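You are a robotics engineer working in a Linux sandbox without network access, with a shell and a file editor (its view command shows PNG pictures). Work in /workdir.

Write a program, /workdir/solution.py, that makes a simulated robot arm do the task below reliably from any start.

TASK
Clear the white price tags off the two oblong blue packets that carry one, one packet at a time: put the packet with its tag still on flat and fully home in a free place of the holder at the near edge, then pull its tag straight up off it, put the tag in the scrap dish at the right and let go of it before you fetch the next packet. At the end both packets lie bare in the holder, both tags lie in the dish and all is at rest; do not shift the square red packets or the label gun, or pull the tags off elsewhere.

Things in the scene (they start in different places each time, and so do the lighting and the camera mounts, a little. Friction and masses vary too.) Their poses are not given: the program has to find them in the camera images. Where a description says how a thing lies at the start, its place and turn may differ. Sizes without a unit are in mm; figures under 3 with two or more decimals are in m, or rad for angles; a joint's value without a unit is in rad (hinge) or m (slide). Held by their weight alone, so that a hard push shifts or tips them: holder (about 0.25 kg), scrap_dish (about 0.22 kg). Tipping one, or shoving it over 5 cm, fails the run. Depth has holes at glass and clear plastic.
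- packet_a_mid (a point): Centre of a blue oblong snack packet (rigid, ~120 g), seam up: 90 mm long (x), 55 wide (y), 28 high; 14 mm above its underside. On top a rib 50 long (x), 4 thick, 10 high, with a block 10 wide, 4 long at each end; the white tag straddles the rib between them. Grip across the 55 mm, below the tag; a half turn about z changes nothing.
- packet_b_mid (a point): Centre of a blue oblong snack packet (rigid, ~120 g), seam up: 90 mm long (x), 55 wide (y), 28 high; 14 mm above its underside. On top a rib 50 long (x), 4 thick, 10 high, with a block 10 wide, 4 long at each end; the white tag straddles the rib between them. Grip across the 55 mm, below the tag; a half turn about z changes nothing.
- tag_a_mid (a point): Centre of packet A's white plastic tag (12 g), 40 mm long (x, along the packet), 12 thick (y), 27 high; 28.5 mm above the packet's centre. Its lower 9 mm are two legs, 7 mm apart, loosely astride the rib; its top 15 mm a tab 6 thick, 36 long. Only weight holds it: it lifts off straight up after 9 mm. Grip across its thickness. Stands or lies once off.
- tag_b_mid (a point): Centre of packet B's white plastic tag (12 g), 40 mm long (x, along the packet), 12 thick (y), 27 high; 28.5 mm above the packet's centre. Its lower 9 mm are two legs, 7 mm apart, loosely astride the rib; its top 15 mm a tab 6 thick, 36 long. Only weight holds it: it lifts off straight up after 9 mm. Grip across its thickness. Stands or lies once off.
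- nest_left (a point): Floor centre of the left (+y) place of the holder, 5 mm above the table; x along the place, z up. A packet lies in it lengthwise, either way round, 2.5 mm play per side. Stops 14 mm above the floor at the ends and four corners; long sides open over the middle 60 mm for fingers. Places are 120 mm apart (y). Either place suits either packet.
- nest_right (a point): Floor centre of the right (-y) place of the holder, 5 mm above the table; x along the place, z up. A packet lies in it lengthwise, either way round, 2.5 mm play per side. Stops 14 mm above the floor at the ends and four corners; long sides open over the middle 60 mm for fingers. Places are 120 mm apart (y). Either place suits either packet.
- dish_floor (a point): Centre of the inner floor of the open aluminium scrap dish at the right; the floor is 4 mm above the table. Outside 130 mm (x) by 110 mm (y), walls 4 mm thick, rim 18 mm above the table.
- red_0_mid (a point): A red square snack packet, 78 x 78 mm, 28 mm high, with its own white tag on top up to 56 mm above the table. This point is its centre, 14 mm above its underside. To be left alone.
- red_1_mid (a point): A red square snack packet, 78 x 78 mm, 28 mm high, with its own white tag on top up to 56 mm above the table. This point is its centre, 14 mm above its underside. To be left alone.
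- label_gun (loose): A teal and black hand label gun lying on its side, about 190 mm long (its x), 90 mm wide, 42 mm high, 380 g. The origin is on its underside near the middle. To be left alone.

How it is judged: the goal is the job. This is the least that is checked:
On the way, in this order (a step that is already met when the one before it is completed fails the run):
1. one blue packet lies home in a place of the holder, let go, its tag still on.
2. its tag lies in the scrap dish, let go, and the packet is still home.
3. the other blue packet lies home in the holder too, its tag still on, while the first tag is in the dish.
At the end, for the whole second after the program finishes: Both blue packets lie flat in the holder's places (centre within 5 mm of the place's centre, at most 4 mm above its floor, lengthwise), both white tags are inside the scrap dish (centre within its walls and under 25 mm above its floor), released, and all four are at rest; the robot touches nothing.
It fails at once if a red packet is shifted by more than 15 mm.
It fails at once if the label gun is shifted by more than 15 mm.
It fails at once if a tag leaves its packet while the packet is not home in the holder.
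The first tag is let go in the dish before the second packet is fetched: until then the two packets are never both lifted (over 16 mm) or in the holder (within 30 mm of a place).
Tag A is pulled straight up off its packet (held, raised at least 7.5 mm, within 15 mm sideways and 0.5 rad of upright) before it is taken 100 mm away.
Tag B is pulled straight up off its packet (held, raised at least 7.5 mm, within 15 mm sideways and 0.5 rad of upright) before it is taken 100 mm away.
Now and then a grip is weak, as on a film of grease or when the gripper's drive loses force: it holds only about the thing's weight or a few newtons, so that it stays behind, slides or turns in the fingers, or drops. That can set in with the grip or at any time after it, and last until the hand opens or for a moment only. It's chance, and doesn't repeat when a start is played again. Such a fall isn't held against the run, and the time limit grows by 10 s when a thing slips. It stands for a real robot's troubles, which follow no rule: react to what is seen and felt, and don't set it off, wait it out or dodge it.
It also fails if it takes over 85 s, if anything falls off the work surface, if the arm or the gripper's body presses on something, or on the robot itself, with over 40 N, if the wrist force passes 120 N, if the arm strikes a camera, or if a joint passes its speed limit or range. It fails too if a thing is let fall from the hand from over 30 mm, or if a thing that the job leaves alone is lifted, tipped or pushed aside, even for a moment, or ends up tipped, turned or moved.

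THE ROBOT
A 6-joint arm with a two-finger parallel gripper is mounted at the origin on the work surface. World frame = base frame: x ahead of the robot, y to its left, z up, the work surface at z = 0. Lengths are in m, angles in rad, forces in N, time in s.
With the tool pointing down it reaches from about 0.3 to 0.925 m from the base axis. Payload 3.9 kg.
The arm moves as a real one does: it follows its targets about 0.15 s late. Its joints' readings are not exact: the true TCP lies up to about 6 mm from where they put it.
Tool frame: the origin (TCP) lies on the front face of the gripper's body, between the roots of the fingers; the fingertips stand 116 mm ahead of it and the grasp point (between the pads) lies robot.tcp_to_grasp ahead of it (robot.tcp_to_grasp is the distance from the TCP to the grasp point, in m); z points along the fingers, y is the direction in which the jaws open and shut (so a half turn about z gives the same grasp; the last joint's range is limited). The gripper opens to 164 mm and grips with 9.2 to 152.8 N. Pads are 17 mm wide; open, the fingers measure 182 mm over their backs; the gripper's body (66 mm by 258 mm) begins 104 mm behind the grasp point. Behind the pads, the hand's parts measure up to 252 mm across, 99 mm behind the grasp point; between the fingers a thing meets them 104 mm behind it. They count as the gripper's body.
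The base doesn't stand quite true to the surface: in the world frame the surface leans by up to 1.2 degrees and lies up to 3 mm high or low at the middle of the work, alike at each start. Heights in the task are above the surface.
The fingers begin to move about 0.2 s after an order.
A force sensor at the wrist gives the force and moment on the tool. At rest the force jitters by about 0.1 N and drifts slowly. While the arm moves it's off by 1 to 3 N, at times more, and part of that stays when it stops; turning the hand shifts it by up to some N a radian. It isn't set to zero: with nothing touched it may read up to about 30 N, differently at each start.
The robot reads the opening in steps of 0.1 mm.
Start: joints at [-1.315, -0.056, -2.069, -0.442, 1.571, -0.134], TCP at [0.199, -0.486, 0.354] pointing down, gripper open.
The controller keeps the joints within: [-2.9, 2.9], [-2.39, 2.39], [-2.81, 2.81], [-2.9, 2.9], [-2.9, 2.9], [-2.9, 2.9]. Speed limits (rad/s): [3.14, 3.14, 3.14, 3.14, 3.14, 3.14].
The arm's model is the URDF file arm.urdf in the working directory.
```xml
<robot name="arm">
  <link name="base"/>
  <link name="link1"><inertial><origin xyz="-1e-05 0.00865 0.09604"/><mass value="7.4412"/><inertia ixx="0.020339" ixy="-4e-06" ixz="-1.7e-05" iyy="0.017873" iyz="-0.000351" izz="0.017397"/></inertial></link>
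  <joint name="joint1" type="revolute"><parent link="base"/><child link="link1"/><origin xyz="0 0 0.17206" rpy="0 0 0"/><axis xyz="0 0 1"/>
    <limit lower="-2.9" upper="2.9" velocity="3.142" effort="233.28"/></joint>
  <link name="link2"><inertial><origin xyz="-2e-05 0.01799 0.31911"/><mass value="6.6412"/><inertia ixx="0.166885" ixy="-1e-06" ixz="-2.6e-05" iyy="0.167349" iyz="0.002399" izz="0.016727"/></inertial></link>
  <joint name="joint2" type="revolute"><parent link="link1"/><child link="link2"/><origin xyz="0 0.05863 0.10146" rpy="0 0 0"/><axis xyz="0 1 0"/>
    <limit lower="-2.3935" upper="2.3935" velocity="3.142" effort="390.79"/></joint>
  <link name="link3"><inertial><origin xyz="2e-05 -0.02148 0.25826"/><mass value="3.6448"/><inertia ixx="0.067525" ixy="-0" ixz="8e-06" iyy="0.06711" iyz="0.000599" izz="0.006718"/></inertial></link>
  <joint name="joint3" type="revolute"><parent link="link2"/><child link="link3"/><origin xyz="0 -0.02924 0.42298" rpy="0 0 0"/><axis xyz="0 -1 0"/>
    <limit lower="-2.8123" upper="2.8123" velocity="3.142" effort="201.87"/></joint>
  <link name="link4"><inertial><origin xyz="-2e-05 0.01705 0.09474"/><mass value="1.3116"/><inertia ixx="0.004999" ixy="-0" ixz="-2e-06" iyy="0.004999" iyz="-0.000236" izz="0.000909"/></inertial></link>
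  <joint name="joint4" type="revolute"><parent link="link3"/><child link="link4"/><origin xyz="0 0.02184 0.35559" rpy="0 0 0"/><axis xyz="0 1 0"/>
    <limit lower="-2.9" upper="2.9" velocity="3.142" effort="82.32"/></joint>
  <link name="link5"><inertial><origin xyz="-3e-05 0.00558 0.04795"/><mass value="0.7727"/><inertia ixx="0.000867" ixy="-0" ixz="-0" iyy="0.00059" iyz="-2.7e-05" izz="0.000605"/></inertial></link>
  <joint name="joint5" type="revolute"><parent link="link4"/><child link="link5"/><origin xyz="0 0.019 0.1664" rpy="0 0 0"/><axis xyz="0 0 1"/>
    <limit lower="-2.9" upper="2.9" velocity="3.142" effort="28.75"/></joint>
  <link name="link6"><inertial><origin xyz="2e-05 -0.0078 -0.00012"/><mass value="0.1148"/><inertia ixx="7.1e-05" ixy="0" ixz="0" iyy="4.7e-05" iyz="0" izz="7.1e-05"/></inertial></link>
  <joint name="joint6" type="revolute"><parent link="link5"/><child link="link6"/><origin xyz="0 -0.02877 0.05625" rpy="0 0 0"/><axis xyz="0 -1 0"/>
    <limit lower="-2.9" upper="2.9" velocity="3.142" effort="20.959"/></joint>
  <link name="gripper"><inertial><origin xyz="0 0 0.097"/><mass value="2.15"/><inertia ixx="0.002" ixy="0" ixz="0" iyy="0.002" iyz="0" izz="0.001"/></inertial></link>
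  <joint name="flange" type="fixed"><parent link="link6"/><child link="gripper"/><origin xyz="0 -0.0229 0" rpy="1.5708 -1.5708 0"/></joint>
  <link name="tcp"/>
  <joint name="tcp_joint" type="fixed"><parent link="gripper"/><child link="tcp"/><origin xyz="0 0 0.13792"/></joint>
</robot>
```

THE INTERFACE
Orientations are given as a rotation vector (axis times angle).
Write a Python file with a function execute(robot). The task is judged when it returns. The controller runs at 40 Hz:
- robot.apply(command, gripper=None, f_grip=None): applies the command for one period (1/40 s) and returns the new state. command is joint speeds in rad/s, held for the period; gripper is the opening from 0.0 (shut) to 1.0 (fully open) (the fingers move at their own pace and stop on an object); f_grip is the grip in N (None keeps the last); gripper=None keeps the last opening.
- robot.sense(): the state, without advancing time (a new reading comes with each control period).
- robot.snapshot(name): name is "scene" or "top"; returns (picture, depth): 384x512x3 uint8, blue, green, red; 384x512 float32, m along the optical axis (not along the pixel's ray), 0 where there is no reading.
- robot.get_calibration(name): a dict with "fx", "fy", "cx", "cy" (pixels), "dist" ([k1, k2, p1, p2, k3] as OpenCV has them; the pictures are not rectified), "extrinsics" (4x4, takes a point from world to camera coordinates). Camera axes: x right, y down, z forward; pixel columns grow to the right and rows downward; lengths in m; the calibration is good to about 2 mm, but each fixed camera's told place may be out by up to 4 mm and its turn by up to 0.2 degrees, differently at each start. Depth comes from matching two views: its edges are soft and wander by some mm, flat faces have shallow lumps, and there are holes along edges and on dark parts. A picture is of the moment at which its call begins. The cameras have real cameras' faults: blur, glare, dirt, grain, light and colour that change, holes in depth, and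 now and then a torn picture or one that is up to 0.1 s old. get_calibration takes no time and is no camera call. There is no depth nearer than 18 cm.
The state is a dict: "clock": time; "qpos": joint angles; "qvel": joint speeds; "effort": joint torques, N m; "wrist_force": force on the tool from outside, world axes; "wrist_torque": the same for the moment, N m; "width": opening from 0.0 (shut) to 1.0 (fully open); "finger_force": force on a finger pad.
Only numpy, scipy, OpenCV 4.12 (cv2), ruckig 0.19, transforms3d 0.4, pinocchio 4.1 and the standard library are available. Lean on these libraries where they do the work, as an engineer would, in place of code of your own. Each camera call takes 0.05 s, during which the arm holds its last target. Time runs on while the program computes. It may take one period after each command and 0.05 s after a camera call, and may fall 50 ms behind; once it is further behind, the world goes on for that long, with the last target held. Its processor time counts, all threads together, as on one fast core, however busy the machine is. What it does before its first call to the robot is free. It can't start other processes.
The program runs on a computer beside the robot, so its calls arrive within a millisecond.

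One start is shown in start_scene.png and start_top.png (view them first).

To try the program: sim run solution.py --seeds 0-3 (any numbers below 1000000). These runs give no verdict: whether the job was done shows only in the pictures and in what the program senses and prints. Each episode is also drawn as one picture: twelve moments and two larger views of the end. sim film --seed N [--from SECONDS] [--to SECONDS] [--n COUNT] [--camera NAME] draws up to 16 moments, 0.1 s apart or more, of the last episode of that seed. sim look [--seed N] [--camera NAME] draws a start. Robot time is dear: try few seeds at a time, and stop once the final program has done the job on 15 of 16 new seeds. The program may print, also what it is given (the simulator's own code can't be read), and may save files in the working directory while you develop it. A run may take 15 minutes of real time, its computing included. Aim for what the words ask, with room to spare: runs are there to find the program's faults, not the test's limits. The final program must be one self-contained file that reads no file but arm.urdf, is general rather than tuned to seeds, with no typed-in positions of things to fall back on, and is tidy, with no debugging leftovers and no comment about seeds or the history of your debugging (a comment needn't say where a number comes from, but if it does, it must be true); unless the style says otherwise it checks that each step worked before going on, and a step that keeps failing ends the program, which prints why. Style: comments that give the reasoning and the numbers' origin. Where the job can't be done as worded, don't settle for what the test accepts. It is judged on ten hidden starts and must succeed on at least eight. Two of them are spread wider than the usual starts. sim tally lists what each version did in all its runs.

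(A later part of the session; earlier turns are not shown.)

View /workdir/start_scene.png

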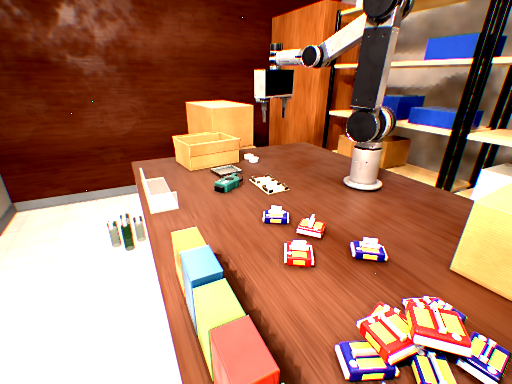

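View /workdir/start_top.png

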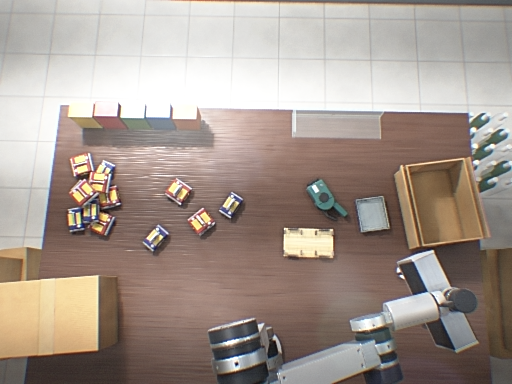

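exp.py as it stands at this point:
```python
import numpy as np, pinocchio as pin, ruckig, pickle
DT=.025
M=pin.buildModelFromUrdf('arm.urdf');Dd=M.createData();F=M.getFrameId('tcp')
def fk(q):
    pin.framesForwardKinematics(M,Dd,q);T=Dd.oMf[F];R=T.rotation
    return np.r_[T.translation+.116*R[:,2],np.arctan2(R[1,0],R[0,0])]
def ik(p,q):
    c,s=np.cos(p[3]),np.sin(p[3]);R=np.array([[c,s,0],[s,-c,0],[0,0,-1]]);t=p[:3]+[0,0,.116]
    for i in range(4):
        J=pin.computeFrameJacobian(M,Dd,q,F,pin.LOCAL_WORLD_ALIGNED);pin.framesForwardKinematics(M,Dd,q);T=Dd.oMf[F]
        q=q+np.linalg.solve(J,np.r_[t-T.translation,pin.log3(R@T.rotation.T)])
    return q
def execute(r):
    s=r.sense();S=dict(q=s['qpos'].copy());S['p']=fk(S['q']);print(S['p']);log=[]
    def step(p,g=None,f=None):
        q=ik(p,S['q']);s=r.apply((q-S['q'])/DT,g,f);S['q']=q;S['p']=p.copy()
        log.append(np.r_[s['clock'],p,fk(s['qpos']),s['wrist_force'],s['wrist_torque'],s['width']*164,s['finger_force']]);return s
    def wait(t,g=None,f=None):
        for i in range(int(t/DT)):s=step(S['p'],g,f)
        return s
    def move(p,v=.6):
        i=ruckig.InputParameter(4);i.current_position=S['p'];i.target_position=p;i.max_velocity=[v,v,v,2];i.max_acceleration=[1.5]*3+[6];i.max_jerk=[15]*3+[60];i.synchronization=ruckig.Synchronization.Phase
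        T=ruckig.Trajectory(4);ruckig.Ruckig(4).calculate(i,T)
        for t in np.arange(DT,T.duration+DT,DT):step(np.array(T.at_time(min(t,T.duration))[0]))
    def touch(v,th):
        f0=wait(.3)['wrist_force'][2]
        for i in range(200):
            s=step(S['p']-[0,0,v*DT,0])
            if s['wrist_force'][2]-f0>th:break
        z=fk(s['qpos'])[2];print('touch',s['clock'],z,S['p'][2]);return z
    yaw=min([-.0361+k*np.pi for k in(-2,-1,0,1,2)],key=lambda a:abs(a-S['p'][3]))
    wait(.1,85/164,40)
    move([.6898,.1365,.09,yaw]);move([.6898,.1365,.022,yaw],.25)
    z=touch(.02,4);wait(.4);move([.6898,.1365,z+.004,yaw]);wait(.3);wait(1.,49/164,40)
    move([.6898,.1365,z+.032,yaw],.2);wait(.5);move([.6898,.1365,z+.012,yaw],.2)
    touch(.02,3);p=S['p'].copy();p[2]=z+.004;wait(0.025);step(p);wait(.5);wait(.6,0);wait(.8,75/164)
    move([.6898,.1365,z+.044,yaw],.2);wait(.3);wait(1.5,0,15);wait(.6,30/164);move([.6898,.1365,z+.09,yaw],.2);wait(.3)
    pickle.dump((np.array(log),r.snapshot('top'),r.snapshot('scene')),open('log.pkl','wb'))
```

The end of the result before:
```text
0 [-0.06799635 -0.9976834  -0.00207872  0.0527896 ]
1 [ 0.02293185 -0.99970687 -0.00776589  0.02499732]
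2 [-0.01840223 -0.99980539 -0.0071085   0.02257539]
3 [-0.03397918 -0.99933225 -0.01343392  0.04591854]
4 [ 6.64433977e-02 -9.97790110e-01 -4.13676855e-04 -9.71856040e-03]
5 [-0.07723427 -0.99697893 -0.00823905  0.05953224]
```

```bash
cd /workdir; sed -i 's/z=touch(.02,4);wait(.4);/z=touch(.012,3);p=S["p"].copy();p[2]=z+.004;step(p);/; s/touch(.02,3);p=/touch(.008,2.5);p=/' exp.py; sim run exp.py --seeds 2; python3 -c "
import pickle,numpy as np
np.set_printoptions(suppress=True,linewidth=200,precision=1)
L=pickle.load(open('log.pkl','rb'))[0]
last=None
for l in L[::2]:
  k=np.r_[l[9:12]/1.2,l[15]*5,l[16],l[3]*200]
  if l[0]>3 and (last is None or abs(k-last).max()>1): last=k;print('%.3f'%l[0],'%.1f %.1f'%(l[3]*1e3,l[7]*1e3),l[9:12]-L[120,9:12],((l[12:15]-L[120,12:15])*1e3).round(),l[15:])
"
```

```text
seed 2: ran (15.42 s)
  peaks (forces smoothed over 0.04 s; joint_speed as a share of its limit): {'wrist_N': 18.56, 'joint_speed': 0.52}
  printed:
    [ 0.19945445 -0.48546926  0.23790417 -1.1810003 ]
    touch 4.525 -0.0005175134361351252 -0.0026000000000000216
    touch 8.55 0.003623962507328382 0.0018824865638648746
seed 2 drawn, picture: /workdir/pics/film_8_2.png
1 run
3.025 15.4 17.4 [0. 0. 0.] [0. 0. 0.] [85.  0.]
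3.475 10.0 12.0 [-0.3  0.2  0.3] [-20.   6. -12.] [85.  0.]
3.925 4.6 6.6 [0.  0.5 0.6] [-12. -18. -20.] [85.  0.]
4.375 -0.8 1.2 [-0.3  0.3  0.3] [-12.   6.   0.] [85.  0.]
4.525 -2.6 -0.5 [-7.  -1.4 11.5] [  87. 1889.  305.] [85.   5.9]
4.575 3.5 -0.6 [-14.2  -3.   19.8] [ -60. 3914.  659.] [84.9  9.9]
4.625 3.5 -0.2 [ 0.2 -0.  -0.1] [-21. -19. -22.] [84.9  0. ]
5.075 3.5 3.3 [-0.1  0.3  0. ] [ -8. -10. -31.] [81.8  0. ]
5.125 3.5 3.4 [ 0.1 -0.   0.1] [-15.  -8. -21.] [75.8  0. ]
5.175 3.5 3.5 [-0.1  0.4  0. ] [ -0.  -3. -25.] [68.9  0. ]
5.225 3.5 3.6 [ 0.  -0.9 -0.1] [-203.  -12.  -31.] [61.5  0.1]
5.275 3.5 3.6 [-0.3  1.4  0.3] [297.  44. -23.] [54.8 40.6]
5.575 3.5 3.6 [-0.3  0.2 -0.9] [ 10.  22. -24.] [54.8 39.9]
5.975 11.2 4.1 [-0.2  0.4 -2.3] [-14. -26. -33.] [54.8 39.9]
6.025 18.1 5.6 [-0.2  0.5 -2.7] [ 11. -29. -28.] [54.8 39.9]
6.075 24.9 9.0 [-1.1  0.2 -2.3] [-10.  10. -20.] [54.8 39.9]
6.175 31.3 20.5 [-0.1  0.8 -0.1] [-13. -20. -24.] [54.8 39.9]
6.275 31.5 29.6 [ 0.1 -0.7  0.6] [  0. -53.  -9.] [54.8 39.9]
6.375 31.5 31.7 [-0.2  0.4 -1. ] [ -8.   0. -20.] [54.8 39.9]
6.875 24.3 31.7 [-0.6 -0.  -0. ] [-14.  70. -11.] [54.8 39.9]
6.925 18.6 30.9 [-0.1  0.2  1.3] [-12.  27. -18.] [54.8 39.9]
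7.025 11.8 24.0 [ 0.7  1.1 -0.7] [ -6. -58. -49.] [54.8 39.9]
7.075 11.5 19.2 [ 0.3  0.5 -2.3] [-16.  -9. -35.] [54.8 39.9]
7.275 11.5 12.3 [-0.1 -0.1 -0.7] [-15. -39. -31.] [54.8 39.9]
7.975 6.5 7.9 [-0.3  0.1 -0.8] [-10.  -5. -23.] [54.8 39.9]
8.525 2.1 3.6 [-0.2 -0.   1.2] [  2. 138.  -5.] [54.8 39.9]
8.575 1.9 3.6 [-2.2 -0.2  6.2] [-109.  609.  -13.] [54.8 39.9]
8.625 3.5 3.6 [-2.3 -0.2  8.6] [-144.  688.  -23.] [54.8 39.8]
8.675 3.5 3.6 [-2.   0.1  6.9] [-139.  582.  -44.] [54.8 39.8]
8.725 3.5 3.6 [-0.3  0.1  5.1] [-74. 143. -31.] [54.8 39.8]
8.775 3.5 3.6 [1.4 0.2 4.2] [ -49. -306.   -9.] [54.8 39.9]
9.125 3.5 3.6 [1.2 0.1 2.9] [  62. -295.  -22.] [54.8 39.9]
9.375 3.5 3.6 [0.7 0.2 1.6] [  45. -210.  -24.] [54.8 39.9]
9.875 3.5 3.6 [0.3 0.  0.3] [  30. -119.  -38.] [54.8 39.9]
9.925 3.5 3.6 [-0.2  0.1  0.2] [  1.  -8. -42.] [58.1  0. ]
9.975 3.5 3.6 [0.1 0.  0.2] [ -7. -10. -10.] [64.1  0. ]
10.025 3.5 3.6 [-0.1  0.4  0.2] [ -8.   4. -15.] [70.5  0. ]
10.075 3.5 3.6 [-0.1  0.   0. ] [ -1. -13. -21.] [73.4  0. ]
10.125 3.5 3.6 [-0.1  0.   0.4] [-19.   5. -21.] [74.5  0. ]
10.175 3.5 3.6 [-0.   0.4  0.2] [-15. -12. -28.] [74.9  0. ]
10.625 11.5 4.1 [ 0.2  0.3 -0.9] [-18. -35. -30.] [75.  0.]
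10.675 19.7 5.5 [ 0.7  0.7 -2.1] [ -9. -26. -19.] [75.  0.]
10.725 28.7 8.8 [-0.4  1.  -2.4] [ -9.  35. -31.] [75.  0.]
10.775 36.6 14.6 [-0.1  0.4 -2. ] [ -9.  36. -26.] [75.  0.]
10.825 41.6 22.3 [-0.3 -0.3  0.2] [ -4.  -7. -32.] [75.  0.]
10.875 43.3 30.2 [-0.8  0.3  2.4] [ -8. -16. -32.] [75.  0.]
11.075 43.5 43.1 [0.1 0.2 0.8] [ -4.  28. -24.] [75.  0.]
11.425 43.5 43.5 [-0.2  0.2  0.2] [-29.  -0. -27.] [73.9  0. ]
11.475 43.5 43.6 [-0.3 -0.   0.3] [ -2. -24. -34.] [69.  0.]
11.525 43.5 43.6 [-0.1  0.2  0.1] [ -8.   3. -14.] [62.4  0. ]
11.575 43.5 43.7 [0.  0.  0.2] [-11.  -5. -38.] [55.3  0. ]
11.625 43.5 43.7 [0.2 0.3 0. ] [-13. -17. -18.] [47.9  0. ]
11.675 43.5 43.7 [-0.3  0.   0.3] [ -9.  -8. -18.] [40.5  0. ]
11.725 43.5 43.8 [-0.   0.1  0.3] [-14.   5. -18.] [33.1  0. ]
11.775 43.5 43.8 [-0.1  0.3  0.2] [-13.  -1. -25.] [25.7  0. ]
11.825 43.5 43.8 [-0.1  0.1  0.2] [-12.  -8. -25.] [18.2  0. ]
11.875 43.5 43.8 [0.1 0.2 0.2] [  3.  19. -31.] [10.7  0. ]
11.925 43.5 43.8 [ 0.  -0.1  0.4] [-39.   5. -29.] [ 5.9 15. ]
12.925 43.5 43.8 [-0.1  0.1  0.2] [-23.  -6. -33.] [7. 0.]
12.975 43.5 43.8 [-0.3  0.2  0.3] [-11. -14. -15.] [11.9  0. ]
13.025 43.5 43.8 [-0.1  0.2  0.4] [-12.  10. -29.] [18.5  0. ]
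13.075 43.5 43.8 [ 0.  -0.   0.4] [ -9. -17. -26.] [25.2  0. ]
13.125 43.5 43.8 [-0.   0.4  0.3] [-14.   3. -23.] [28.3  0. ]
13.175 43.5 43.8 [-0.   0.1  0.2] [ -7.  13. -17.] [29.4  0. ]
13.225 43.5 43.8 [-0.1  0.2  0.2] [-24.  -3.  -5.] [29.7  0. ]
13.325 43.8 43.8 [-0.   0.   0.2] [-21.  -9. -15.] [30.  0.]
13.425 51.6 44.2 [ 0.   0.1 -0.7] [-21. -17. -31.] [30.  0.]
13.475 60.2 45.7 [ 0.4  0.2 -2. ] [-18.  -5. -25.] [30.  0.]
13.525 70.0 49.4 [ 0.2  0.6 -2.6] [ -5.  11. -24.] [30.  0.]
13.575 79.2 55.8 [-0.6 -0.1 -2.5] [-11.  17.  -7.] [30.  0.]
13.625 85.8 64.0 [-0.5 -1.4  0.6] [ -4.   6. -23.] [30.  0.]
13.725 89.5 80.4 [-0.5 -0.1  1.8] [-16.  -4. -18.] [30.  0.]
13.875 89.5 89.3 [-0.2  0.2  0.6] [-20.   3. -30.] [30.  0.]
```

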